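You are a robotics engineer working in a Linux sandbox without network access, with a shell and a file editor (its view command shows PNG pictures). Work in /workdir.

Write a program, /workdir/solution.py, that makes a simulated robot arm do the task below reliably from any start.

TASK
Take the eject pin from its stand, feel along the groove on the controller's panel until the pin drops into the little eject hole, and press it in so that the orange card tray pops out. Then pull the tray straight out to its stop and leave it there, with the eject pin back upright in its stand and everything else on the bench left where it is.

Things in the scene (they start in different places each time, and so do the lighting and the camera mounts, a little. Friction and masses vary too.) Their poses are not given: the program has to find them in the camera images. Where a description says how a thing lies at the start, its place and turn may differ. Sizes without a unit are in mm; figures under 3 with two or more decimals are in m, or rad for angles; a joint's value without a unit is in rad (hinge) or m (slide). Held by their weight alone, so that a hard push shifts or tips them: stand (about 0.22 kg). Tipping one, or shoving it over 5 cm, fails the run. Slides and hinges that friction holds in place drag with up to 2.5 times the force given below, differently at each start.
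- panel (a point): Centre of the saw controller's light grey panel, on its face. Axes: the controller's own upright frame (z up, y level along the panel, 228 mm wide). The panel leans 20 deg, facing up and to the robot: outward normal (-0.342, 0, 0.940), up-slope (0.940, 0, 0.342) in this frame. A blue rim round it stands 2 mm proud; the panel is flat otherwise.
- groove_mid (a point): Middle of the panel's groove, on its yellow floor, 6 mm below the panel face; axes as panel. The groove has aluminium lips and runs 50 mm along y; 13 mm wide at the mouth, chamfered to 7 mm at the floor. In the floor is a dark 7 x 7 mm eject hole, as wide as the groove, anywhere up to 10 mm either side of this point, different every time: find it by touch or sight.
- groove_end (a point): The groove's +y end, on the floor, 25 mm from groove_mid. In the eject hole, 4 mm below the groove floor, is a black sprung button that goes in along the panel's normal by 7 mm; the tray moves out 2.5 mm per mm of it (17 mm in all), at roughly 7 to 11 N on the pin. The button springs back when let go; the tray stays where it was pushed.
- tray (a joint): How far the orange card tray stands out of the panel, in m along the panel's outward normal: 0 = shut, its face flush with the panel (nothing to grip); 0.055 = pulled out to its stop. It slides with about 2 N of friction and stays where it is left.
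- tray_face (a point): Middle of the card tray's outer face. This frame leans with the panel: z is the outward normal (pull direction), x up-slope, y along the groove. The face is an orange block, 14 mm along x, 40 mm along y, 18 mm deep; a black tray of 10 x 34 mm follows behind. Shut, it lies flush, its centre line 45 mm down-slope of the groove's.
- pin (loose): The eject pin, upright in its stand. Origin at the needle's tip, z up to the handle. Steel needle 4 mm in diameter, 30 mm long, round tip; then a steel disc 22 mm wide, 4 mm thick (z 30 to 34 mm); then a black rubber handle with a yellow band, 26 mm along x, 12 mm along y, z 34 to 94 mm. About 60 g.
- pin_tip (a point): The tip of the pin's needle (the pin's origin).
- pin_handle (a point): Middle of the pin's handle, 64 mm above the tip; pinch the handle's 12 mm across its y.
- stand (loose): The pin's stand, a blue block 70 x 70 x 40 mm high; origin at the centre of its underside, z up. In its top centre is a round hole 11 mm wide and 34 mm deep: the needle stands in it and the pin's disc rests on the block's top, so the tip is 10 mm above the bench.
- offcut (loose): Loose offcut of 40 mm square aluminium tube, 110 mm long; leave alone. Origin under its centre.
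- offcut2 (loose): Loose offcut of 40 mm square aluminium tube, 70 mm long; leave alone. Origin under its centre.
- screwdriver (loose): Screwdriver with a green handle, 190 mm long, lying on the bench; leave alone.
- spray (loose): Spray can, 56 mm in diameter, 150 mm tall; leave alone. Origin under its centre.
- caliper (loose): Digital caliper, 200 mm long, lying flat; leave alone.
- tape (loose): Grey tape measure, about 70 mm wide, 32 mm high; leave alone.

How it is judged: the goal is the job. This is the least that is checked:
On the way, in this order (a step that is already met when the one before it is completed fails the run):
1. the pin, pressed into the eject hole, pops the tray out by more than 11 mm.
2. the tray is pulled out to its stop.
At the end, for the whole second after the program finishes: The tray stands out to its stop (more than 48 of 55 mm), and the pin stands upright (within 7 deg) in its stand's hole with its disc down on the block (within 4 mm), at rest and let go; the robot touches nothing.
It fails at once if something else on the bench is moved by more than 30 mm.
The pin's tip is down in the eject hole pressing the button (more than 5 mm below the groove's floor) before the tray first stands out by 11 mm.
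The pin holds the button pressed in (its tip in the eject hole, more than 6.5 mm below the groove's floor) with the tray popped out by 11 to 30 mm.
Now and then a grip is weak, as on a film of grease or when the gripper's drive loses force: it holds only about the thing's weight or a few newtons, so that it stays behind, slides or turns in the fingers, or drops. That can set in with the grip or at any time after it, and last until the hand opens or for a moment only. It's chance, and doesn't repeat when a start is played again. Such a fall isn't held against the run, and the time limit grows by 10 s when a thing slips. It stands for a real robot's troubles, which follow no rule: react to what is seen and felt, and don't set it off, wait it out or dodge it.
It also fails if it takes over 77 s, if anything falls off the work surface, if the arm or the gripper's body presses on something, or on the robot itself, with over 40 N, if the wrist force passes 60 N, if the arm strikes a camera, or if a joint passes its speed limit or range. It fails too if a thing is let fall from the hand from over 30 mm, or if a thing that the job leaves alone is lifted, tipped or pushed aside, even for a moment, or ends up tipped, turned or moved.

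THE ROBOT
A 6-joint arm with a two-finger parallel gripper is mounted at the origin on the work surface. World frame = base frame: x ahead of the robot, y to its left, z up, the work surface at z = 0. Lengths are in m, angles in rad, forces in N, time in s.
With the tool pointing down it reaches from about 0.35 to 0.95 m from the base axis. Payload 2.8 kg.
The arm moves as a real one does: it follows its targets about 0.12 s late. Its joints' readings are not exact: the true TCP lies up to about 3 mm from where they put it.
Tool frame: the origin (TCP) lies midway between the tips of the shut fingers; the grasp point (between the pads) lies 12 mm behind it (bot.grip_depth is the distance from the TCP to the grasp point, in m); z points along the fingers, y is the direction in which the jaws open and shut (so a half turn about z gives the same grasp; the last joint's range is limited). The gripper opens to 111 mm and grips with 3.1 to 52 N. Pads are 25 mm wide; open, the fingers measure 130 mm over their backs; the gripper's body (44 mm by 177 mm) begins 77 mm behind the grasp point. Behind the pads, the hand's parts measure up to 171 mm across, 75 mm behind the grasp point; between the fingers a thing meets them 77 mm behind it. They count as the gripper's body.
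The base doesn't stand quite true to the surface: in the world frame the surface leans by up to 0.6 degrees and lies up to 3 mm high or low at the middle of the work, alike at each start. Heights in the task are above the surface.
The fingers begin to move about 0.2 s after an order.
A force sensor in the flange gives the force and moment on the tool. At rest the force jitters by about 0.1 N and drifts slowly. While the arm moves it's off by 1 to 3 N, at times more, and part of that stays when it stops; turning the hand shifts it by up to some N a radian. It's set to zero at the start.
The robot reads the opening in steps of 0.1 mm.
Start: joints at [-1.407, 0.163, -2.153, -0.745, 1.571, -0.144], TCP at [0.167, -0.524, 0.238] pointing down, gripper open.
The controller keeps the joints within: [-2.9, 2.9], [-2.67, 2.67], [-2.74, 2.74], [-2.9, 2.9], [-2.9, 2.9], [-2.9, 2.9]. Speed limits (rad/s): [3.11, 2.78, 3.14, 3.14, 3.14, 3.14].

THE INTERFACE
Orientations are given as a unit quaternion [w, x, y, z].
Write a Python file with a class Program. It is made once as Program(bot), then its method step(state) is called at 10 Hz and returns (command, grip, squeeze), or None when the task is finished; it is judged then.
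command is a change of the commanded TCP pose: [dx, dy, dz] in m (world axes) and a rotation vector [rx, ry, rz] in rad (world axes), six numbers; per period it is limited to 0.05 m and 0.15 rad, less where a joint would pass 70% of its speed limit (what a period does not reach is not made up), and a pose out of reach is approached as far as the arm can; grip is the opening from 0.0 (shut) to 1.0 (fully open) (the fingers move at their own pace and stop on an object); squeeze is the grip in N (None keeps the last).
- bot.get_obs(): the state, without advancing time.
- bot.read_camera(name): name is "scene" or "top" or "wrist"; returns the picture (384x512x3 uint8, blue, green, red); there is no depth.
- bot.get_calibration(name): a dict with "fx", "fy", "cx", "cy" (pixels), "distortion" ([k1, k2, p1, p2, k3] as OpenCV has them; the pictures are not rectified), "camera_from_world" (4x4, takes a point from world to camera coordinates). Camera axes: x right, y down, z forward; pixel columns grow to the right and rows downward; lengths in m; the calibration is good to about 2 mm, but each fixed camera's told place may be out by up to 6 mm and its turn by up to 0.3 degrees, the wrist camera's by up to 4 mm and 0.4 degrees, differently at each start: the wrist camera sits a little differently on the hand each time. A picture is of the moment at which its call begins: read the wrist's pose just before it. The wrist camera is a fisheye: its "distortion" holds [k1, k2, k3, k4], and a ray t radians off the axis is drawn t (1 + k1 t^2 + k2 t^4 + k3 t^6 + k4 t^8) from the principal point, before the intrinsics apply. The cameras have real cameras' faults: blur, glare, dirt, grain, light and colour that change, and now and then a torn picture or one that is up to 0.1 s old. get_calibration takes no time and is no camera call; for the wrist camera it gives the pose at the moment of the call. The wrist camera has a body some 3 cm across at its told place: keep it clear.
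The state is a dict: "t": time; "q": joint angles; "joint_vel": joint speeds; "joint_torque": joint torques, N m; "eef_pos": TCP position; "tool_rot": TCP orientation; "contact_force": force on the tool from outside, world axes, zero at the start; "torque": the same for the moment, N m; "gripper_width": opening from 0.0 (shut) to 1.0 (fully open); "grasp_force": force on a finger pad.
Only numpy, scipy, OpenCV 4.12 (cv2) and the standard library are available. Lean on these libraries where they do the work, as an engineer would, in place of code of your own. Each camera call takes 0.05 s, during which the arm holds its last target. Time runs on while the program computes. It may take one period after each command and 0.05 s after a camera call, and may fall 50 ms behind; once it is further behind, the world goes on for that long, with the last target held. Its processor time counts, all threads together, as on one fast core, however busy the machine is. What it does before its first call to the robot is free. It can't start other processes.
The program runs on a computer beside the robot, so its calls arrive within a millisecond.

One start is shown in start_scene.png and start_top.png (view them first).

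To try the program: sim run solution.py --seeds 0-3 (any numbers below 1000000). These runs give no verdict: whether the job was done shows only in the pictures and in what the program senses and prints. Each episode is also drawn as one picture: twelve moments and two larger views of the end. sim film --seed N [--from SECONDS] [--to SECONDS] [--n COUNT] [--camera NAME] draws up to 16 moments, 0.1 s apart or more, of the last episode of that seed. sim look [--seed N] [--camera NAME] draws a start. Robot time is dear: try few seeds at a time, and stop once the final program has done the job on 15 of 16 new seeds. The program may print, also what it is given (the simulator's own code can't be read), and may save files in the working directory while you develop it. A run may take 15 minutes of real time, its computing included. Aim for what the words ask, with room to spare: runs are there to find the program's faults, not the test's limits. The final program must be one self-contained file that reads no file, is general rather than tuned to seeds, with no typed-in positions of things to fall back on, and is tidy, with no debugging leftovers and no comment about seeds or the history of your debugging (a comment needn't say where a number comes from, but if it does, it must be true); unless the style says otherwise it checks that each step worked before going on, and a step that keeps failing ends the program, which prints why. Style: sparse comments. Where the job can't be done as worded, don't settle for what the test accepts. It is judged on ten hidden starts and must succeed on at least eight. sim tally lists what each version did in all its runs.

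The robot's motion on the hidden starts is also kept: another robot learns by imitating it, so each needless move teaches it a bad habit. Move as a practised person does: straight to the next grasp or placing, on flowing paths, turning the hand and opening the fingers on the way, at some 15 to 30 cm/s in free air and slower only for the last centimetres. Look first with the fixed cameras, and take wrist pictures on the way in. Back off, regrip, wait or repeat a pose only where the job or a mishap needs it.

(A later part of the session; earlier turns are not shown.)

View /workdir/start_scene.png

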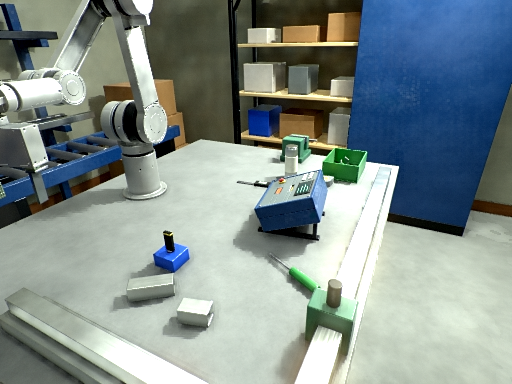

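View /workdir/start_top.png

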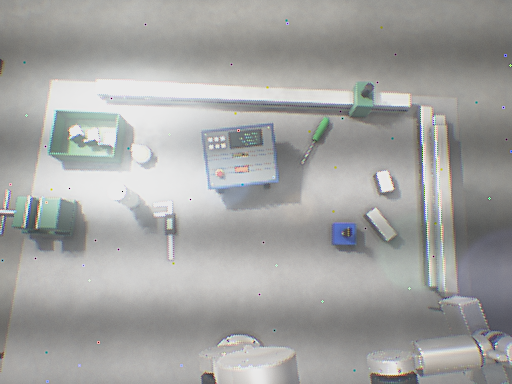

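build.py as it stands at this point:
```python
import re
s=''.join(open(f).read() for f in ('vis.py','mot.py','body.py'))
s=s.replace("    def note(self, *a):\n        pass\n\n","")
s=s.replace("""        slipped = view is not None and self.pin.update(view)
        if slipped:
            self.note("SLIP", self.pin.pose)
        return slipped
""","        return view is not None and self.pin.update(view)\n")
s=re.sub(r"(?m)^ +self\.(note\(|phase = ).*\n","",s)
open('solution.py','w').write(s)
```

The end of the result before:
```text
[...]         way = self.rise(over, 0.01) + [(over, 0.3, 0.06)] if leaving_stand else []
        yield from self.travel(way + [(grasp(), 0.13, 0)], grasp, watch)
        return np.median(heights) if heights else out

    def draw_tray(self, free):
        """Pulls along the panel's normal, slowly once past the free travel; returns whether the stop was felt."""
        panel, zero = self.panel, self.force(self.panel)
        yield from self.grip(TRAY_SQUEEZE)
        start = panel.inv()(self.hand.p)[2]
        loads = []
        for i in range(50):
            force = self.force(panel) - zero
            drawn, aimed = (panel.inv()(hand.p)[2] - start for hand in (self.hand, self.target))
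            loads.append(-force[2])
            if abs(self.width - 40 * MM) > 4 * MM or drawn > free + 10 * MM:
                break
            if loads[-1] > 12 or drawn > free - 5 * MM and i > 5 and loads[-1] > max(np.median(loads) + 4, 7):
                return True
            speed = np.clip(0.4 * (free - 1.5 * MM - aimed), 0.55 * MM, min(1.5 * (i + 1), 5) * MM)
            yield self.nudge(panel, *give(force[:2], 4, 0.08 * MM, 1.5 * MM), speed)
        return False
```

```bash
cd /workdir && python3 build.py && python3 -m py_compile solution.py; grep -n "note\|phase" solution.py; awk 'length>110{print FILENAME":"NR": "length}' solution.py; sed -n 1,480p solution.py
```

```bash
cd /workdir && sed -n 480,1000p solution.py
```

```text
solution.py:91: 113
solution.py:157: 117
solution.py:221: 111
solution.py:270: 121
solution.py:271: 114
solution.py:336: 124
solution.py:372: 112
solution.py:414: 119
solution.py:437: 128
solution.py:636: 114
solution.py:677: 114
solution.py:687: 113
solution.py:731: 112
solution.py:768: 124
solution.py:788: 125
solution.py:829: 126
solution.py:838: 116
solution.py:842: 118
solution.py:891: 113
solution.py:896: 121
solution.py:924: 137
solution.py:927: 121
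solution.py:982: 114
"""Pops the card tray with the eject pin, puts the pin back, and pulls the tray out to its stop."""
from dataclasses import dataclass

import cv2
import numpy as np
from scipy.optimize import least_squares
from scipy.signal import find_peaks
from scipy.spatial import ConvexHull
from scipy.spatial.transform import Rotation as Rot

MM = 1e-3
X, Y, Z = np.eye(3)
FLIP = Rot.from_euler("x", np.pi)
LEAN = Rot.from_euler("y", -20, degrees=True)
OPENING = 111 * MM
SHOULDER = 297 * MM * Z
WRIST_BACK = 232 * MM
WRIST_LINK = 219 * MM

# Panel frame: origin on the face over the groove's middle, x up-slope, z outward.
PANEL_HEIGHT = 130 * MM
TRAY_X = -45 * MM
POPPED = 17 * MM
TRAY_STOP = 55 * MM
FLOOR_Z = -6 * MM
STAND_TOP = 40 * MM
NEEDLE = 30 * MM

GRIP_HEIGHT = 11 * MM
CARRY_HEIGHT = 190 * MM
TRAY_GAP = 60 * MM
PIN_SQUEEZE = 40.0
TRAY_SQUEEZE = 13.0
TURN_LEVER = 0.22  # path length that one radian of turning counts for

DARK, BLUE, ORANGE, YELLOW, OLIVE = range(5)


@dataclass
class Pose:
    p: np.ndarray
    r: Rot

    def __call__(self, points):
        points = np.asarray(points, float)
        return points @ self.r.as_matrix().T + self.p

    def __mul__(self, other):
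        return Pose(self(other.p), self.r * other.r)

    def inv(self):
        return Pose(-self.r.inv().apply(self.p), self.r.inv())

    def moved(self, x=0.0, y=0.0, z=0.0):
        return Pose(self([x, y, z]), self.r)


def hand_pose(state):
    return Pose(np.array(state["eef_pos"]), Rot.from_quat(np.roll(state["tool_rot"], -1)))


def yawed(angle):
    return Rot.from_euler("z", angle)


def tints(bgr):
    """How dark, blue, orange, yellow and olive the colour samples are."""
    b, g, r = np.moveaxis(bgr, -1, 0)
    return np.stack([-(b + g + r) / 3, b - (g + r) / 2, r - (g + b) / 2, (r + g) / 2 - b, g - 2 * b], -1)


class View:
    """One picture with the camera that took it."""

    def __init__(self, image, calib, hand=None, gap=None, mount_error=np.zeros(3)):
        self.image = cv2.GaussianBlur(cv2.medianBlur(image, 3).astype(np.float32), (0, 0), 0.7)
        self.k = np.array([[calib["fx"], 0, calib["cx"]], [0, calib["fy"], calib["cy"]], [0, 0, 1]])
        self.dist = np.asarray(calib["distortion"], float)
        self.lens = cv2.fisheye if len(self.dist) == 4 else cv2
        m = np.linalg.inv(calib["camera_from_world"])
        self.camera = Pose(m[:3, 3], Rot.from_matrix(m[:3, :3]))
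        self.clear = np.ones(image.shape[:2], np.uint8)
        self.hand, self.gap = hand, gap
        if hand is not None:
            self.camera.p = self.camera.p + hand.r.apply(mount_error)
        self.to_camera = self.camera.inv()

    def project(self, points):
        local = self.to_camera(points)
        local[..., 2] = np.maximum(local[..., 2], 0.01)
        pixels = self.lens.projectPoints(local.reshape(-1, 1, 3), np.zeros(3), np.zeros(3), self.k, self.dist)[0]
        return pixels.reshape(local.shape[:-1] + (2,))

    def on_level(self, pixel, height):
        flat = self.lens.undistortPoints(np.array([[pixel]], float), self.k, self.dist).ravel()
        ray = self.camera.r.apply([*flat, 1])
        return self.camera.p + ray * (height - self.camera.p[2]) / ray[2]

    def sample(self, pixels):
        grid = pixels.reshape(-1, pixels.shape[-2], 2).astype(np.float32)
        colours = cv2.remap(self.image, grid, None, cv2.INTER_LINEAR, borderMode=cv2.BORDER_REPLICATE)
        return colours.reshape(pixels.shape[:-1] + (3,))

    def tints_at(self, points):
        return tints(self.sample(self.project(points)))

    def sees(self, pixels):
        grid = pixels.reshape(-1, pixels.shape[-2], 2).astype(np.float32)
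        return cv2.remap(self.clear, grid, None, cv2.INTER_NEAREST).reshape(pixels.shape[:-1]) > 0

    def hide(self, corners):
        hull = cv2.convexHull(np.round(self.project(corners)).astype(np.int32))
        cv2.fillConvexPoly(self.clear, hull, 0)
        cv2.polylines(self.clear, [hull], True, 0, 7)

    def hide_hand(self):
        for side in (-1, 1):
            self.hide(self.hand([[x, side * (self.gap / 2 + y), z] for x in (-13 * MM, 13 * MM)
                                 for y, z in ((0, 0), (5 * MM, 0), (0, -0.07), (20 * MM, -0.07))]))
        for y in range(-100, 100, 25):
            self.hide(self.hand(box((-100, 23), (y, y + 25), [-84])))
        return self


def box(x, y, z):
    return np.array([[a, b, c] for a in x for b in y for c in z]) * MM


def edge(a, b, outward, tint, walled=False):
    """Rows of point, outward direction, tint that falls outward, and whether a wall hides the edge."""
    a, b = np.array(a, float), np.array(b, float)
    count = int(np.clip(np.linalg.norm(b - a) / 4, 3, 20))
    points = a + (b - a) * np.linspace(0.12, 0.88, count)[:, None]
    return np.c_[points * MM, np.tile([*outward, tint, walled], (count, 1))]


def rectangle(x, y, z, tint, sign=1, walled=False):
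    sides = [((x[i], y[0], z), (x[i], y[1], z), s * X) for i, s in enumerate((-sign, sign))]
    sides += [((x[0], y[i], z), (x[1], y[i], z), s * Y) for i, s in enumerate((-sign, sign))]
    return np.vstack([edge(a, b, n, tint, walled) for a, b, n in sides])


def finger_edges(gap, tint):
    y = gap / 2 / MM
    return np.vstack([e for s in (-1, 1) for e in (
        edge((12.5, s * y, 0), (-12.5, s * y, 0), Z - s * Y, tint),
        edge((-12.5, s * y, 0), (-12.5, s * y, -35), -X - s * Y, tint),
        edge((12.5, s * (y + 5.8), 0), (12.5, s * (y + 10), -45), X + s * Y, tint))])


RIM = np.vstack([rectangle((-98, 88.7), (-114, 114), 2, BLUE, walled=True),
                 rectangle((-90, 80.5), (-105.8, 105.8), 1, BLUE, sign=-1)])
SCREEN = rectangle((22.2, 73.7), (-74.4, 30), 1, DARK)
PANEL_EDGES = np.vstack([RIM, SCREEN, rectangle((-52.4, -37.6), (-20, 20), 0, ORANGE)])
CONTROLLER = box((-98, 89), (-114, 114), (-180, 0))
STAND = box((-35, 35), (-35, 35), (-40, 0))
BODY = np.vstack([box((-22, 22), np.linspace(-89, 89, 12), (-86, -130, -170)), box((58, 92), (-32, 2), (-146, -180)),
                  box((-45, 45), (-45, 45), (-200, -270))])
STAND_EDGES = rectangle((-35, 35), (-35, 35), 0, BLUE, walled=True)


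def find_edges(view, pose, edges, span):
    """Searches across each model edge; returns model points, pixels found and the edges' image normals."""
    points, outward = pose(edges[:, :3]), pose.r.apply(edges[:, 3:6])
    pixels = view.project(points)
    along = np.gradient(pixels, axis=0)
    breaks = np.flatnonzero(np.any(np.diff(edges[:, 3:], axis=0), axis=1))
    along[breaks], along[breaks + 1] = along[breaks - 1], along[breaks + 2]
    normal = along[:, ::-1] * [1, -1] / (np.linalg.norm(along, axis=1, keepdims=True) + 1e-9)
    normal *= np.sign(np.sum(normal * (view.project(points + outward * MM) - pixels), 1))[:, None]
    offsets = np.arange(-span - 1, span + 1.1, 0.5)
    profile = tints(view.sample(pixels[:, None] + offsets[:, None] * normal[:, None]))
    rows = np.arange(len(edges))
    profile = profile[rows, :, edges[:, 6].astype(int)]
    fall = profile[:, :-4] - profile[:, 4:]
    best = np.clip(fall.argmax(1), 1, fall.shape[1] - 2)
    before, peak, after = (fall[rows, best + i] for i in (-1, 0, 1))
    shift = offsets[best + 2] + 0.25 * (before - after) / np.minimum(before - 2 * peak + after, -1e-6)
    sight = view.camera.p - points
    wall_shows = (edges[:, 7] > 0) & (np.sum(outward * sight, 1) > 0.04 * np.linalg.norm(sight, axis=1))
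    usable = view.sees(pixels) & ~wall_shows
    good = usable & (peak > 1.5) & (peak >= np.maximum(before, after))
    return edges[good, :3], (pixels + shift[:, None] * normal)[good], normal[good], usable.sum()


def fit_pose(view, guess, edges, spread, spans, bloom=0.0):
    """Fits a pose to the edges seen; returns it and the share of visible edge points that agree.

    spread is the guess's uncertainty (world shift, turn); bloom, in pixels, is that of a
    common outward shift of all edges, such as overexposure causes."""
    spread, x = np.array(spread), np.zeros(7)

    def posed(x):
        return Pose(guess.p + x[:3] * spread[:3], Rot.from_rotvec(x[3:6] * spread[3:]) * guess.r)

    for span in spans:
        points, pixels, normal, visible = find_edges(view, posed(x), edges, span)
        if len(points) < 12:
            return guess, 0.0

        def misses(x):
            return np.r_[np.sum((view.project(posed(x)(points)) - pixels) * normal, 1) + bloom * x[6], x]

        base = misses(x)
        slope = np.stack([(misses(x + 0.01 * e) - base) / 0.01 for e in np.eye(7)], 1)
        fit = least_squares(lambda d: base + slope @ d, np.zeros(7), lambda d: slope.copy(), (-3 - x, 3 - x),
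                            loss="cauchy", f_scale=max(0.7, span / 4), x_scale="jac", max_nfev=15)
        x = np.clip(x + fit.x, -2.99, 2.99)
    return posed(x), np.sum(np.abs(fit.fun[:-7]) < 1) / visible


def peaks(score, count, radius):
    rows, columns = np.nonzero(score == cv2.dilate(score, np.ones((radius, radius))))
    order = np.argsort(-score[rows, columns])[:count]
    return list(zip(columns[order], rows[order]))


def contrast(view, poses, edges, reach, cap=25):
    """Mean fall in tint across the model's edges, for each pose."""
    rows, tint = np.arange(len(edges)), edges[:, 6].astype(int)
    inner, outer = (view.tints_at(np.array([pose(edges[:, :3] + s * reach * edges[:, 3:6]) for pose in poses]))
                    for s in (-1, 1))
    return np.clip(inner - outer, -cap, cap)[:, rows, tint].mean(1)


def in_reach(point):
    return point[0] > 0.2 and 0.3 < np.hypot(*point[:2]) < 0.95


def locate_panel(top):
    orange = cv2.blur(tints(top.image)[..., ORANGE], (9, 5))
    trays = [top.on_level(px, PANEL_HEIGHT + LEAN.apply(TRAY_X * X)[2]) for px in peaks(orange, 20, 15)]
    turns = [yawed(a) * LEAN for a in np.radians(np.arange(-80, 81, 4))]
    poses = [Pose(p, r).moved(x=-TRAY_X) for p in list(filter(in_reach, trays))[:5] for r in turns]
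    if not poses:
        return None, 0.0
    guess = poses[np.argmax(contrast(top, poses, PANEL_EDGES[::3], 4 * MM))]
    return fit_pose(top, guess, PANEL_EDGES, [0.01, 0.01, 0.002, 0.002, 0.002, 0.1], (4, 3, 2))


def locate_stand(top, panel):
    blue = cv2.blur(tints(top.image)[..., BLUE], (15, 15))
    spots = [top.on_level(px, STAND_TOP) for px in peaks(blue, 20, 21)]
    spots = [p for p in spots if in_reach(p) and np.any(np.abs(panel.inv()(p)[:2]) > [0.15, 0.13])]
    if not spots:
        return None, 0.0
    edges = rectangle((-35, 35), (-35, 35), 0, BLUE)
    poses = [Pose(p + [dx, dy, 0], yawed(a)) for p in spots[:2] for a in np.radians(np.arange(-45, 45, 9))
             for dx in (-0.007, 0, 0.007) for dy in (-0.007, 0, 0.007)]
    guess = poses[np.argmax(contrast(top, poses, edges[::2], 6 * MM))]
    return fit_pose(top, guess, edges, [0.01, 0.01, 0.001, 0.002, 0.002, 0.2], (4, 3, 2))


def find_hole(view, panel):
    """The eject hole's place in the panel frame, or None."""
    xs, ys = np.arange(-9, 9.1, 0.5) * MM, np.arange(-22, 22.1, 0.5) * MM
    grid = np.stack(np.meshgrid(xs, ys, [FLOOR_Z], indexing="ij"), -1)[:, :, 0]
    seen = view.tints_at(panel(grid))
    dark = cv2.GaussianBlur(seen[..., DARK] - 0.5 * seen[..., YELLOW], (0, 0), 2.5)
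    score = dark[:, 14:-14] - np.maximum(dark[:, :-28], dark[:, 28:])
    score = score[10:-10]
    row, column = np.unravel_index(score.argmax(), score.shape)
    if score[row, column] < -0.06 * np.median(dark):
        return None
    return np.array([xs[row + 10], ys[column + 14], FLOOR_Z])


def locate_camera(view):
    """The wrist camera's offset from its told place in the hand's frame, from the open fingers' outline."""
    fits = [fit_pose(view, view.hand.moved(x), finger_edges(view.gap, tint), [0.003] * 3 + [0.002] * 3, spans, bloom=0.7)
            for tint in (DARK, OLIVE) for x, spans in ((0, (7, 4, 2)), (-3 * MM, (5, 3, 2)), (3 * MM, (5, 3, 2)))]
    fingers, quality = max(fits, key=lambda fit: fit[1])
    return view.hand.r.inv().apply(view.hand.p - fingers.p), quality


def handle_match(view, stand):
    """How well the outline of a handle standing along the frame's x fits what hides the blue block."""
    corners = view.project(stand(box((-13, 13), (-6, 6), (4, 64))))
    xs = np.linspace(-30, 30, 40) * MM
    pixels = view.project(stand(np.stack(np.meshgrid(xs, xs, [0]), -1)[:, :, 0])).reshape(-1, 2)
    hull = ConvexHull(corners).equations
    inside = np.clip(0.5 - (pixels @ hull[:, :2].T + hull[:, 2]).max(1) / 3, 0, 1)
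    clear = view.sees(pixels)
    if clear.sum() < 200 or inside[clear].std() == 0:
        return 0.0
    return np.corrcoef(inside[clear], -tints(view.sample(pixels[None]))[0, clear, BLUE])[0, 1]


def along_handle(view, stand):
    """Turns the stand's frame by quarters until its x lies along the pin's handle."""
    turned = [Pose(stand.p, stand.r * yawed(a)) for a in (-np.pi / 2, 0, np.pi / 2)]
    return max(turned, key=lambda pose: handle_match(view, pose) + 0.15 * pose.r.apply(X)[0])


class HeldPin:
    """Follows the pin between the fingers by its yellow band and the far end of its black handle.

    Rays are given by their slopes in the hand's frame: dx/dz (DOWN) and dy/dz (ACROSS)."""

    DOWN = np.arange(-0.75, -0.08, 0.002)
    ACROSS = np.arange(0, 0.26, 0.005)
    BAND = np.array([13, 0, 89]) * MM
    END = np.array([13, 0, 34]) * MM

    def __init__(self, view, pose):
        self.first = self.pose = pose
        self.eye = view.hand.inv()(view.camera.p)
        self.band, self.strength = self.slope(pose(self.BAND)), 0.0
        self.ends = [self.slope(pose(self.END))]
        self.reference, self.shift, self.downhill = None, np.zeros(3), 0.0
        self.update(view)

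    @property
    def slide(self):
        return np.linalg.norm(self.pose.p - self.first.p)

    def slope(self, point):
        return (point[0] - self.eye[0]) / (point[2] - self.eye[2])

    def measure(self, view):
        rays = np.stack(np.meshgrid(self.DOWN, self.ACROSS, [1], indexing="ij"), -1)[:, :, 0]
        colours = view.sample(view.project(view.hand(self.eye + rays)))
        depth = (self.BAND[0] - self.eye[0]) / self.DOWN[:, None]
        offside = np.abs(self.eye[1] + self.ACROSS * depth)
        middle = np.average(colours, 1, np.repeat(offside[..., None] < 3.5 * MM, 3, 2))
        light, yellow = middle.mean(1), tints(colours)[..., YELLOW]
        ridge = yellow - np.maximum(np.roll(yellow, 14, 0), np.roll(yellow, -14, 0)).clip(0)
        strength = np.average(ridge, 1, offside < 8 * MM)
        black, bright = np.percentile(light, [10, 90])
        tops = [i for i in find_peaks(strength, height=max(1.2, 0.25 * self.strength), distance=14)[0]
                if 35 < i < len(light) - 40 and light[i - 35:i - 15].min() < black + 0.3 * (bright - black)]
        if not tops:
            return None
        top = min(tops, key=lambda i: (abs(self.DOWN[i] - self.band) + 0.02) / min(strength[i], 5))
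        self.strength = min(strength[top], 16)
        band = np.average(self.DOWN[top - 10:top + 11], weights=(strength[top - 10:top + 11] - 0.4 * strength[top]).clip(0))
        rise = np.log((np.roll(middle, -4, 0) + 20) / (np.roll(middle, 4, 0) + 20)).max(1)
        rise[:top + 35] = rise[-5:] = 0
        end = self.DOWN[np.argmax(rise >= 0.6 * rise.max()):][:12]
        end = end[rise[np.searchsorted(self.DOWN, end)].argmax()]
        return band, end, ridge[top - 5:top + 6].mean(0).clip(0)

    def update(self, view):
        """Whether the pin has moved in the fingers since the last look."""
        features = self.measure(view)
        if features is None:
            return False
        band, end, profile = features
        down = view.hand.r.inv().apply(-Z)
        downhill, self.downhill = (self.downhill + down[0] / down[2]) / 2, down[0] / down[2]
        if self.reference is None:
            self.reference, self.band = features, band
        if abs(band - self.band) < 0.006:
            if self.pose is self.first:
                self.ends.append(end)
            return False
        first_band, _, first_profile = self.reference
        scales = np.arange(0.85, 1.45, 0.01)
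        fits = [np.interp(self.ACROSS * s, self.ACROSS, first_profile) for s in scales]
        scale = scales[np.argmax([fit @ profile / (np.linalg.norm(fit) + 1e-9) for fit in fits])]

        def misses(x):
            pose = self.shifted(*x)
            at_band, at_end = (self.slope(pose(p)) - self.slope(self.first(p)) for p in (self.BAND, self.END))
            depth = (pose(self.BAND) - self.eye)[2] / (self.first(self.BAND) - self.eye)[2]
            dx, dz, turn = x - self.shift
            sideways = (dx - downhill * max(dz, 0)) / (1 * MM + 0.08 * abs(dz))
            past_disc = min(pose.p[2] - self.END[2], 0)
            return [(at_band - band + first_band) / 0.002, (at_end - end + np.median(self.ends)) / 0.008,
                    (depth - scale) / 0.05, sideways, turn / 0.04, past_disc / MM]

        self.shift = least_squares(misses, self.shift, x_scale=[0.01, 0.01, 0.1], loss="soft_l1", max_nfev=15).x
        self.pose, self.band = self.shifted(*self.shift), band
        return True

    def shifted(self, x, z, angle):
        pads, turn = -0.018 * Z, Rot.from_rotvec(angle * Y)
        return Pose(pads + turn.apply(self.first.p - pads) + [x, 0, z], turn * self.first.r)


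def find_tray(view, panel):
    """How far the tray stands out, from the outline of its orange block."""
    heights = np.arange(-4, 62) * MM
    rear = edge((-52.4, -20, 0), (-52.4, 20, 0), -X, ORANGE)
    front = edge((-37.6, -20, 0), (-37.6, 20, 0), X, ORANGE)
    score = (contrast(view, [panel.moved(z=h) for h in heights], rear, 1.5 * MM, 255) +
             contrast(view, [panel.moved(z=max(h - 18 * MM, 0)) for h in heights], front, 1.5 * MM, 255))
    return heights[score.argmax()]


def find_lying_pin(view, surface, reach, step=3 * MM):
    """Searches a square of the surface for a black handle with a yellow band, lying on either face.

    Returns the score, the pose of the handle's middle (x toward the tip) and its width from above."""
    span = np.arange(-reach, reach, step)
    grid = np.stack(np.meshgrid(span, span, [10 * MM]), -1)[:, :, 0]
    pixels = view.project(surface(grid))
    colours = np.log(view.sample(pixels) + 12)
    b, g, r = cv2.split(colours - np.median(colours, (0, 1)))
    light, yellow = np.max([b, g, r], 0), (np.minimum(r, g) - b - 0.5 * np.abs(r - g)).clip(0)
    clear = view.sees(pixels)
    kx, ky = np.meshgrid(*[np.arange(-round(0.045 / step), round(0.045 / step) + 1) * step / MM] * 2)
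    best = (0.0, surface, 0.0)
    for angle in np.radians(np.arange(0, 360, 12)):
        u, v = kx * np.cos(angle) + ky * np.sin(angle), ky * np.cos(angle) - kx * np.sin(angle)

        def mean(image, u0, u1, v0, v1):
            kernel = ((u0 <= u) & (u <= u1) & (v0 <= v) & (v <= v1)).astype(np.float32)
            return cv2.filter2D(image, -1, kernel / kernel.sum())

        for half, height, tilt in ((13, 8.5, 4.8), (6, 13, 0)):
            flanks = [mean(light, -24, 24, half + 1, half + 7), mean(light, -24, 24, -half - 7, -half - 1),
                      mean(light, -42, -34, -half, half)]
            darker = np.min(flanks, 0) - np.max([mean(light, a, a + 14, 1 - half, half - 1) for a in (-18, -3, 12)], 0)
            band = mean(yellow, -28, -22, -half, half) - np.maximum(mean(yellow, -14, 10, -half, half),
                                                                    mean(yellow, -44, -36, -half, half))
            score = darker.clip(0) * np.sqrt(band.clip(0)) * clear
            at = np.unravel_index(score.argmax(), score.shape)
            if score[at] > best[0]:
                turn = yawed(angle) * Rot.from_euler("y", -tilt, degrees=True)
                best = score[at], surface * Pose(np.r_[grid[at][:2], height * MM], turn), 2 * half * MM
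    return best


def plan(start, stops, accel=0.7, brake=0.3, period=0.1):
    """Poses, one a period, along straight legs with rounded corners.

    Each stop is (pose, top speed on the leg to it, corner radius)."""
    knots = np.array([np.r_[pose.p, TURN_LEVER * (pose.r * start.r.inv()).as_rotvec()]
                      for pose in [start] + [stop[0] for stop in stops]])
    lengths = np.linalg.norm(np.diff(knots, axis=0), axis=1) + 1e-9
    u = np.linspace(0, 1, 30)[:, None]
    path, limit, here = [], [], knots[0]
    for i, (_, speed, radius) in enumerate(stops):
        a, corner = knots[i], knots[i + 1]
        last = i + 1 == len(stops)
        enter = corner if last else corner + (a - corner) * min(radius / lengths[i], np.linalg.norm(corner - here) / lengths[i])
        path.append(here + u * (enter - here))
        limit.append(np.full(len(u), speed))
        if not last:
            here = corner + (knots[i + 2] - corner) * min(radius / lengths[i + 1], 0.5)
            path.append((1 - u) ** 2 * enter + 2 * u * (1 - u) * corner + u ** 2 * here)
            limit.append(np.linspace(speed, stops[i + 1][1], len(u)))
    path, limit = np.vstack(path), np.concatenate(limit)
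    s = np.r_[0, np.cumsum(np.linalg.norm(np.diff(path, axis=0), axis=1) + 1e-9)]
    limit[[0, -1]] = 0, 0.01
    ahead = s[:, None] - s
    speed = np.sqrt(np.min(limit ** 2 + 2 * np.maximum(accel * ahead, -brake * ahead), axis=1))
    times = np.r_[0, np.cumsum(2 * np.diff(s) / (speed[1:] + speed[:-1] + 1e-9))]
    ticks = np.linspace(0, times[-1], int(np.ceil(times[-1] / period)) + 1)[1:]
    rows = np.stack([np.interp(ticks, times, column) for column in path.T], 1)
    return [Pose(row[:3], Rot.from_rotvec(row[3:] / TURN_LEVER) * start.r) for row in rows]


class Failure(Exception):
    pass


class PinLost(Exception):
    pass


class PinSlid(Exception):
    pass


def median_pose(poses):
    turns = [(pose.r * poses[0].r.inv()).as_rotvec() for pose in poses]
    return Pose(np.median([pose.p for pose in poses], 0), Rot.from_rotvec(np.median(turns, 0)) * poses[0].r)


def give(force, slack, gain, most):
    """The step that yields to whatever of a force exceeds the slack."""
    return np.clip(gain * (force - np.clip(force, -slack, slack)), -most, most)


def distance(points, frame, corners):
    """From the nearest of the points to a box in the frame; negative inside."""
    local = frame.inv()(points)
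    return np.maximum(corners.min(0) - local, local - corners.max(0)).max(1).min()
```

```text
    return np.maximum(corners.min(0) - local, local - corners.max(0)).max(1).min()


def twist(hand):
    """Roughly the last joint's angle: zero when the hand's x points away from the base."""
    outward = np.r_[hand.p[:2], 0] / np.hypot(*hand.p[:2])
    jaws = hand.r.apply(Y)
    return np.arctan2(jaws @ outward, jaws @ np.cross(outward, Z))


def arm_reaches(hand):
    """Whether the last joint and the elbow stay in range, and the forearm's end off the bench."""
    axis = hand.r.apply(Z)
    wrist = hand.p - WRIST_BACK * axis
    link = np.cross(axis, np.cross(wrist, Z))
    forearm_end = wrist - WRIST_LINK * link * np.sign(link[:2] @ wrist[:2]) / np.linalg.norm(link)
    return abs(twist(hand)) < 2 and forearm_end[2] > 0.11 and np.linalg.norm(forearm_end - SHOULDER) > 0.18


def facing(frame, x=0.0, y=0.0, z=0.0):
    return Pose(frame([x, y, z]), frame.r * FLIP)


class Program:
    def __init__(self, bot):
        self.bot = bot
        self.gap, self.squeeze = OPENING, PIN_SQUEEZE
        self.mount_error = np.zeros(3)
        self.target = self.pin = None
        self.holes = []
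        self.popped = False
        self.script = self.run()

    def step(self, state):
        self.state, self.hand = state, hand_pose(state)
        self.target = self.target or self.hand
        try:
            target = next(self.script)
        except StopIteration:
            return None
        except Failure as why:
            print(f"Stopped: {why}")
            return None
        command = np.r_[target.p - self.target.p, (target.r * self.target.r.inv()).as_rotvec()]
        self.target = target
        return command, self.gap / OPENING, self.squeeze

    def run(self):
        self.survey()
        trouble, lost = None, False
        for _ in range(5):
            try:
                if lost:
                    yield from self.recover_pin()
                    lost = False
                if not self.popped:
                    yield from self.use_pin()
                if self.popped:
                    yield from self.pull_tray()
                if self.popped:
                    return
                trouble = "the pin keeps slipping or the tray does not pop out"
            except PinLost:
                trouble, lost = "the pin keeps getting away", True
        raise Failure(trouble)

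    def use_pin(self):
        yield from self.take_pin()
        try:
            yield from self.eject()
        except PinSlid:
            yield from self.settle()
            self.check_pin(self.look())
            yield from self.return_pin()
            return
        yield from self.return_pin()
        if not self.popped:
            raise Failure("the pin did not find the eject button")

    # Senses

    @property
    def width(self):
        return self.state["gripper_width"] * OPENING

    def force(self, frame):
        return frame.r.inv().apply(self.state["contact_force"])

    def tip(self, frame, hand=None):
        return frame.inv()(((hand or self.hand) * self.pin.pose).p)

    def look(self, name="wrist"):
        state, calib = self.bot.get_obs(), self.bot.get_calibration(name)
        image = self.bot.read_camera(name)
        if name != "wrist":
            return View(image, calib)
        return View(image, calib, hand_pose(state), state["gripper_width"] * OPENING, self.mount_error)

    def survey(self):
        for _ in range(5):
            top = self.look("top")
            self.panel, quality = locate_panel(top)
            if quality > 0.6:
                self.stand, quality = locate_stand(top, self.panel)
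                if quality > 0.5:
                    break
        else:
            raise Failure("the top camera does not show the controller and the stand")
        self.stand = along_handle(top, self.stand)
        for _ in range(3):
            error, quality = locate_camera(self.look())
            if quality > 0.5:
                self.mount_error = error
                return

    def sight_stand(self, view, sightings):
        spread = [0.01, 0.01, 0.005, 0.001, 0.001, 0.1]
        pose, quality = fit_pose(view, self.stand, STAND_EDGES, spread, (10, 4, 2))
        if quality < 0.7:
            return None
        # The block's size in the picture is a poorer measure of range than its known height.
        ray = pose.p - view.camera.p
        sightings.append(Pose(pose.p + ray * (STAND_TOP - pose.p[2]) / ray[2], pose.r))
        self.stand = median_pose(sightings)
        return pose

    def sight_panel(self, view, sightings):
        spread = [0.01, 0.01, 0.006, 0.004, 0.004, 0.05]
        pose, quality = fit_pose(view, self.panel, PANEL_EDGES, spread, (8, 4, 2))
        if quality < 0.6:
            return None
        sightings.append(pose)
        self.panel = median_pose(sightings[-4:])
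        return pose

    def check_pin(self, view=None):
        """Raises PinLost if the fingers are empty; returns whether the view shows a slip."""
        if self.width < 8 * MM:
            raise PinLost
        return view is not None and self.pin.update(view)

    # Motion

    def travel(self, stops, aim=None, watch=None):
        """Follows a path, drifting its end onto aim() as watch(tick, distance left) learns more."""
        poses = plan(self.target, stops)
        goal, drift = poses[-1], np.zeros(6)
        hops = np.linalg.norm(np.diff([pose.p for pose in poses], axis=0), axis=1)
        left = hops.sum() - np.r_[0, np.cumsum(hops)]
        for i in range(len(poses) + 15):
            wanted = aim() if aim else goal
            error = np.r_[wanted.p - goal.p, TURN_LEVER * (wanted.r * goal.r.inv()).as_rotvec()] - drift
            if i >= len(poses) and np.abs(error).max() < 0.5 * MM:
                return
            # A needle or finger may still be hemmed in early on, so then only rising is allowed.
            hemmed_in = i < len(poses) and left[i] > max(left[0] - 0.08, 0.2)
            drift += np.clip(0.5 * error, -6 * MM, 6 * MM) * (np.r_[Z, 0, 0, 0] * (error > 0) if hemmed_in else 1)
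            pose = poses[min(i, len(poses) - 1)]
            yield Pose(pose.p + drift[:3], Rot.from_rotvec(drift[3:] / TURN_LEVER) * pose.r)
            if watch and i < len(poses):
                watch(i, left[i])

    def rise(self, goal, below=0.0):
        """The stop that draws the hand back to carrying height, unless the goal is close by."""
        climb = CARRY_HEIGHT + below - self.target.p[2]
        if climb < 0.005 or np.linalg.norm((goal.p - self.target.p)[:2]) < 0.06:
            return []
        return [(self.target.moved(z=-climb), 0.25, max(climb - 0.065, 0.02))]

    def nudge(self, frame, x=0.0, y=0.0, z=0.0):
        return Pose(self.target.p + frame.r.apply([x, y, z]), self.target.r)

    def grip(self, squeeze):
        self.gap, self.squeeze = 0.0, squeeze
        for _ in range(12):
            before = self.width
            yield self.target
            stalled = before - self.width < 0.5 * MM and self.state["grasp_force"] > 0.5
            if self.state["grasp_force"] > 0.5 * squeeze or stalled or self.width < 3 * MM:
                return

    def release(self, gap):
        held, self.gap = self.width, gap
        for _ in range(10):
            yield self.target
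            if self.width > min(held + 4 * MM, gap - 2 * MM):
                return

    def holding(self, frame, x=0.0, y=0.0, z=0.0):
        """The hand pose that stands the held pin's tip on a point of the frame."""
        return frame.moved(x, y, z) * self.pin.pose.inv()

    # The pin

    def pin_grasp(self):
        """Low on the handle, but high enough for the gripper's body to clear the controller."""
        poses = [facing(self.stand, z=GRIP_HEIGHT + extra * MM) for extra in range(0, 26, 5)]
        return next((pose for pose in poses if distance(pose(BODY), self.panel, CONTROLLER) > 10 * MM), poses[-1])

    def take_pin(self):
        sightings, matches = [], []

        def watch(i, left):
            if 0.045 < left < 0.19 and i % 2:
                view = self.look().hide_hand()
                seen = self.sight_stand(view, sightings)
                if seen:
                    matches.append([handle_match(view, Pose(seen.p, seen.r * yawed(a))) for a in (0, np.pi / 2)])
                if left < 0.13 and len(matches) > 1:
                    along, across = np.median(matches, 0)
                    if along < max(0.5, across - 0.03):
                        raise PinLost
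            if left < 0.07 and not sightings:
                raise PinLost

        self.gap = 38 * MM
        above = facing(self.stand, x=-0.02, z=0.14)
        stops = [(above, 0.3, 0.05), (facing(self.stand, z=0.07), 0.16, 0.02), (self.pin_grasp(), 0.15, 0)]
        yield from self.travel(self.rise(above) + stops, self.pin_grasp, watch)
        yield from self.grip(PIN_SQUEEZE)
        if abs(self.width - 12 * MM) > 2 * MM:
            raise PinLost
        view = self.look()
        seated = view.hand.inv()(self.stand([0, 0, -NEEDLE]))
        self.pin = HeldPin(view, Pose(seated * [1, 0, 1], FLIP))

    def eject(self):
        for attempt, aside in enumerate(np.array([0, 0, -3.5, 3.5, -7]) * MM):
            yield from self.carry_to_groove(aside, retry=attempt > 0)
            zero = yield from self.land()
            if zero is not None and (yield from self.feel_for_hole(zero)) and (yield from self.press(zero)):
                self.popped = True
                return

    def carry_to_groove(self, aside, retry):
        sightings = []

        def watch(i, left):
            self.check_pin()
            near = 0.015 < left < 0.13 and i % 2
            if near or i in (3, 8):
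                view = self.look()
                if self.check_pin(view) and self.pin.slide > 20 * MM:
                    raise PinSlid
                seen = near and self.sight_panel(view.hide_hand(), sightings)
                hole = find_hole(view, seen) if seen else None
                if hole is not None and left > 0.03:
                    self.holes.append(hole[1])

        def hover():
            start = np.median(self.holes) - 10 * MM if self.holes and not retry else -18 * MM
            return self.holding(self.panel, aside - 0.7 * MM, start, 0.3 * self.pin.slide + abs(aside) - 1 * MM)

        over = self.holding(self.panel, y=-0.045, z=0.07)
        if retry:
            way = [(self.nudge(self.panel, z=0.04), 0.1, 0.015)]
        else:
            way = self.rise(over, self.pin.pose.p[2]) + [(over, 0.3, 0.05)]
        yield from self.travel(way + [(hover(), 0.12, 0)], hover, watch)

    def land(self):
        """Lowers the tip onto the groove's floor; returns the force reading from before the touch."""
        readings = []
        while self.tip(self.panel, self.target)[2] > FLOOR_Z - 14 * MM:
            # Creeping along the groove already takes up the joints' friction for the slide.
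            yield self.nudge(self.panel, y=0.2 * MM, z=-0.8 * MM)
            self.check_pin()
            readings.append(self.force(self.panel))
            zero = np.median(readings[-9:], 0)
            if len(readings) > 2 and (readings[-1] - zero)[2] > 2.2:
                return zero
        self.check_pin(self.look())
        return None

    def feel_for_hole(self, zero):
        hole = np.median(self.holes) if self.holes else np.inf
        levels = []
        while self.tip(self.panel, self.target)[1] < 17 * MM:
            self.check_pin()
            force, tip = self.force(self.panel) - zero, self.tip(self.panel)
            if force[2] > 2:
                levels.append(tip[2])
            sunk = len(levels) > 1 and tip[2] < min(levels[-5:]) - 1.2 * MM
            at_hole = abs(tip[1] - hole) < 2.8 * MM
            if force[2] < 2 and (sunk or at_hole) or force[1] < -12:
                short = hole - self.tip(self.panel, self.target)[1] if at_hole else 0.0
                yield self.nudge(self.panel, y=np.clip(short, -2 * MM, 1.5 * MM), z=-0.8 * MM)
                return True
            along, lift = (0.9 * MM, give(force[2] - 7, 2, 0.07 * MM, 0.3 * MM)) if force[2] > 2 else (0.5 * MM, -0.45 * MM)
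            yield self.nudge(self.panel, give(force[0], 2, 0.05 * MM, 0.5 * MM), along, lift)
        self.check_pin(self.look())
        return False

    def press(self, zero):
        """Pushes until the button, having given way over its stroke, is felt to bottom."""
        loads, met, slipped = [], None, False
        for _ in range(45):
            self.check_pin()
            force, height = self.force(self.panel) - zero, self.panel.inv()(self.hand.p)[2]
            if met is None and force[2] > 5:
                met = height
            stroke = 0.0 if met is None else met - height
            loads.append(force[2])
            firm = force[2] > 24
            if firm or stroke > 6.3 * MM and not slipped and force[2] > max(9, np.median(loads[-6:-1]) + 2.5):
                slipped = self.check_pin(self.look())
                if firm or not slipped:
                    return stroke > 5 * MM
            yield self.nudge(self.panel, *give(force[:2], 2, 0.05 * MM, 0.5 * MM), -(1.1 if stroke < 3.5 * MM else 0.6) * MM)
        self.check_pin(self.look())
        return False

    def return_pin(self):
        for attempt, aside in enumerate(np.array([0, 0, -4.5, 4.5, -9, 9]) * MM):
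            sightings = []

            def watch(i, left):
                self.check_pin()
                if i == 8 or 0.015 < left < 0.14 and i % 3 == 0:
                    view = self.look()
                    self.check_pin(view)
                    if attempt == 1:
                        self.sight_stand(view.hide_hand(), sightings)

            def hover():
                return self.holding(self.stand, x=aside, z=7 * MM + 0.3 * self.pin.slide)

            over = self.holding(self.stand, z=CARRY_HEIGHT - STAND_TOP)
            tip = self.tip(self.stand)
            afar = np.hypot(*tip[:2]) > 0.06
            way = self.rise(over, self.pin.pose.p[2]) + [(over, 0.3, 0.1)] if afar else []
            if attempt or tip[2] > 0 or afar:
                way += [(self.holding(self.stand, z=0.045), 0.25, 0.015), (hover(), 0.15, 0)]
                yield from self.travel(way, hover, watch)
            if (yield from self.seat_pin(self.pin.pose, 0.3 * self.pin.slide)):
                yield from self.release(TRAY_GAP)
                return
        raise Failure("the pin does not go into its stand")

    def seat_pin(self, in_hand, doubt):
        """Lowers the pin until something stops it; returns whether its needle went into the stand."""
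        readings = []
        for _ in range(60):
            self.check_pin()
            height, aimed = (self.stand.inv()((hand * in_hand).p)[2] for hand in (self.hand, self.target))
            readings.append(self.force(self.stand))
            force = readings[-1] - np.median(readings[-7:], 0)
            if force[2] > 2.5 or height < -NEEDLE - 5 * MM - doubt:
                break
            speed = np.clip(0.45 * (aimed + NEEDLE - doubt - 1 * MM), 0.7 * MM, 6 * MM if aimed < -4 * MM - doubt else 2 * MM)
            yield self.nudge(self.stand, *give(force[:2], 2, 0.1 * MM, 0.5 * MM), -speed)
        return height < -NEEDLE + 10 * MM

    # A pin that is not where it should be

    def recover_pin(self):
        """Finds the pin and leaves it standing in the stand."""
        self.gap = TRAY_GAP
        spots = [self.stand.p * [1, 1, 0] + [-0.04, 0, 0.2], self.panel([-0.1, 0, 0]) * [1, 1, 0] + [-0.1, 0, 0.22]]
        spots.sort(key=lambda spot: np.linalg.norm(spot - self.hand.p))
        for spot in spots:
            pose = Pose(spot, FLIP)
            yield from self.travel((self.rise(pose) or [(self.target.moved(z=-0.04), 0.2, 0.02)]) + [(pose, 0.25, 0)])
            yield from self.settle()
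            view = self.look().hide_hand()
            seen = self.sight_stand(view, [])
            if seen and handle_match(view, along_handle(view, seen)) > 0.65:
                self.stand = Pose(self.stand.p, along_handle(view, seen).r)
                return
            found = [(*find_lying_pin(view, self.panel, 0.115), self.panel)]
            view.hide(self.panel(CONTROLLER * [1, 1, 0.3]))
            bench = Pose(np.r_[spot[:2] + [0.07, 0], self.panel.p[2] - PANEL_HEIGHT], yawed(0))
            found.append((*find_lying_pin(view, bench, 0.19), bench))
            score, lying, _, surface = max(found, key=lambda f: f[0])
            in_hand = score > 0.035 and (yield from self.pick_up(lying, surface))
            if in_hand:
                yield from self.stand_up(in_hand)
                raise PinLost
        raise Failure("the pin got away and is not to be seen in its stand or lying flat")

    def settle(self):
        """Lets the arm catch up, and accepts where it is if a joint's limit cut the move short."""
        for _ in range(3):
            yield self.target
        if np.linalg.norm(self.hand.p - self.target.p) > 8 * MM:
            self.target = self.hand

    def has_room(self, hand, gap):
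        fingers = hand(box((-12.5, 0, 12.5), np.array([-1, 1]) * (gap / 2 / MM + 6), (0, -20, -40, -80)))
        body = hand(BODY)
        return (arm_reaches(hand) and body[:, 2].min() > 0.042 and
                all(distance(body, frame, solid) > 10 * MM and distance(fingers, frame, solid) > 1 * MM
                    for frame, solid in ((self.panel, CONTROLLER), (self.stand, STAND))))

    def lying_grasp(self, lying, surface, width):
        """The hand leans back from the needle, so that it can later stand the pin up short of horizontal."""
        for lean in np.radians([38, 28, 20]):
            for flip in (0, np.pi):
                turn = lying.r * Rot.from_euler("y", -lean) * FLIP * yawed(flip)
                hand = Pose(lying([-7 * MM, 0, 0]), turn)
                lowest = surface.inv()(hand(box((-12.5, 12.5), [0], [0])))[:, 2].min()
                hand.p = hand.p + surface.r.apply(Z) * (3.5 * MM - lowest)
                if self.has_room(hand, width + 28 * MM) and arm_reaches(hand.moved(z=-0.06)):
                    return hand
        raise Failure("the pin lies where the hand cannot get at it")

    def pick_up(self, lying, surface):
        """Pinches the lying pin if a closer look confirms it; returns its pose in the hand."""
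        centre = surface.moved(*surface.inv()(lying.p)[:2])
        overhead = [facing(centre, x=-0.06, y=-0.015, z=z) for z in (0.08, 0.12, 0.16, 0.2)]
        near = next((pose for pose in overhead if self.has_room(pose, 0.1)), overhead[-1])
        yield from self.travel([(Pose(np.r_[near.p[:2], self.target.p[2]], near.r), 0.25, 0.04), (near, 0.2, 0)])
        yield from self.settle()
        view = self.look().hide_hand()
        score, lying, width = find_lying_pin(view, centre, 0.065, 1.5 * MM)
        outline = rectangle((-30, 30), (-width / 2 / MM, width / 2 / MM), 0, DARK)
        lying, quality = fit_pose(view, lying, outline, [0.003, 0.003, 0.0005, 0.002, 0.002, 0.08], (4, 3, 2), bloom=2.0)
        if score < 0.04 or quality < 0.5:
            return None
        grasp = self.lying_grasp(lying, surface, width)
        self.gap = width + 28 * MM
        yield from self.travel([(grasp.moved(z=-0.06), 0.15, 0)])
        yield from self.settle()
        zero = self.force(surface)

        def watch(i, left):
            if np.linalg.norm(self.force(surface) - zero) > 6:
                raise PinLost

        yield from self.travel([(grasp.moved(z=-0.035), 0.08, 0.005), (grasp, 0.02, 0)], watch=watch)
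        yield from self.grip(PIN_SQUEEZE / 2)
        self.check_pin()
        pin = self.hand.inv() * lying * Pose(64 * MM * X, Rot.from_euler("y", -np.pi / 2))
        return Pose(pin.p * [1, 0, 1], pin.r)

    def stand_up(self, in_hand):
        def placing(frame, x=0.0, z=0.0):
            return frame.moved(x, 0, z) * in_hand.inv()

        frames = [Pose(self.stand.p, self.stand.r * yawed(a)) for a in np.radians([0, 90, 180, 270])]
        frames = [frame for frame in frames if self.has_room(placing(frame, z=-NEEDLE), TRAY_GAP)]
        if not frames:
            raise Failure("there is no room to stand the pin up")
        frame = min(frames, key=lambda frame: abs(twist(placing(frame)) - twist(self.hand)))
        way = [(self.target.moved(z=-0.03), 0.1, 0.015), (Pose(np.r_[self.target.moved(z=-0.06).p[:2], 0.23], self.target.r), 0.2, 0.06),
               (placing(frame, z=0.14), 0.2, 0.06)]
        for aside in np.array([0, -4.5, 4.5, -9, 9]) * MM:
            yield from self.travel(way + [(placing(frame, aside, 0.02), 0.15, 0.005)], watch=lambda *_: self.check_pin())
            yield from self.settle()
            yield from self.travel([(placing(frame, aside, 0.009), 0.05, 0)])
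            if (yield from self.seat_pin(in_hand, 3 * MM)):
                yield from self.release(TRAY_GAP)
                yield from self.travel([(self.target.moved(z=-0.06), 0.15, 0)])
                return
            way = [(self.nudge(frame, z=0.01), 0.05, 0.005)]
        raise Failure("the pin does not go into its stand")

    # The tray

    def pull_tray(self):
        out, doubt = POPPED, 0.0
        for attempt in range(4):
            seen = yield from self.reach_tray(out, leaving_stand=attempt == 0)
            if seen < 10 * MM:
                self.popped = False
                return
            stopped = yield from self.draw_tray(TRAY_STOP - out - doubt)
            yield from self.release(TRAY_GAP)
            yield from self.travel([(facing(self.panel, TRAY_X, z=TRAY_STOP + 0.03), 0.15, 0)])
            yield self.target
            view = self.look().hide_hand()
            seen = find_tray(view, self.sight_panel(view, []) or self.panel)
            if stopped and seen > TRAY_STOP - 5 * MM:
                print("Done: the pin is back in its stand and the tray is out at its stop.")
                return
            out, doubt = np.clip(seen - 2 * MM, POPPED, TRAY_STOP), 4 * MM
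        raise Failure("the tray does not come out to its stop")

    def reach_tray(self, out, leaving_stand):
        """Brings the open fingers round the tray's block; returns how far it was seen to stand out."""
        sightings, heights, matches = [], [], []

        def watch(i, left):
            if leaving_stand and i in (3, 4):
                matches.append(handle_match(self.look().hide_hand(), self.stand))
                if i == 4 and max(matches) < 0.5:
                    raise PinLost
            elif 0.03 < left < 0.13 and i % 2:
                view = self.look().hide_hand()
                seen = self.sight_panel(view, sightings)
                if seen:
                    heights.append(find_tray(view, seen))

        def grasp():
            return facing(self.panel, TRAY_X, z=out - 12.5 * MM)

        over = facing(self.panel, TRAY_X + 0.012, z=0.105)
        way = self.rise(over, 0.01) + [(over, 0.3, 0.06)] if leaving_stand else []
        yield from self.travel(way + [(grasp(), 0.13, 0)], grasp, watch)
        return np.median(heights) if heights else out

    def draw_tray(self, free):
        """Pulls along the panel's normal, slowly once past the free travel; returns whether the stop was felt."""
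        panel, zero = self.panel, self.force(self.panel)
        yield from self.grip(TRAY_SQUEEZE)
        start = panel.inv()(self.hand.p)[2]
        loads = []
        for i in range(50):
            force = self.force(panel) - zero
            drawn, aimed = (panel.inv()(hand.p)[2] - start for hand in (self.hand, self.target))
            loads.append(-force[2])
            if abs(self.width - 40 * MM) > 4 * MM or drawn > free + 10 * MM:
                break
            if loads[-1] > 12 or drawn > free - 5 * MM and i > 5 and loads[-1] > max(np.median(loads) + 4, 7):
                return True
            speed = np.clip(0.4 * (free - 1.5 * MM - aimed), 0.55 * MM, min(1.5 * (i + 1), 5) * MM)
            yield self.nudge(panel, *give(force[:2], 4, 0.08 * MM, 1.5 * MM), speed)
        return False
```

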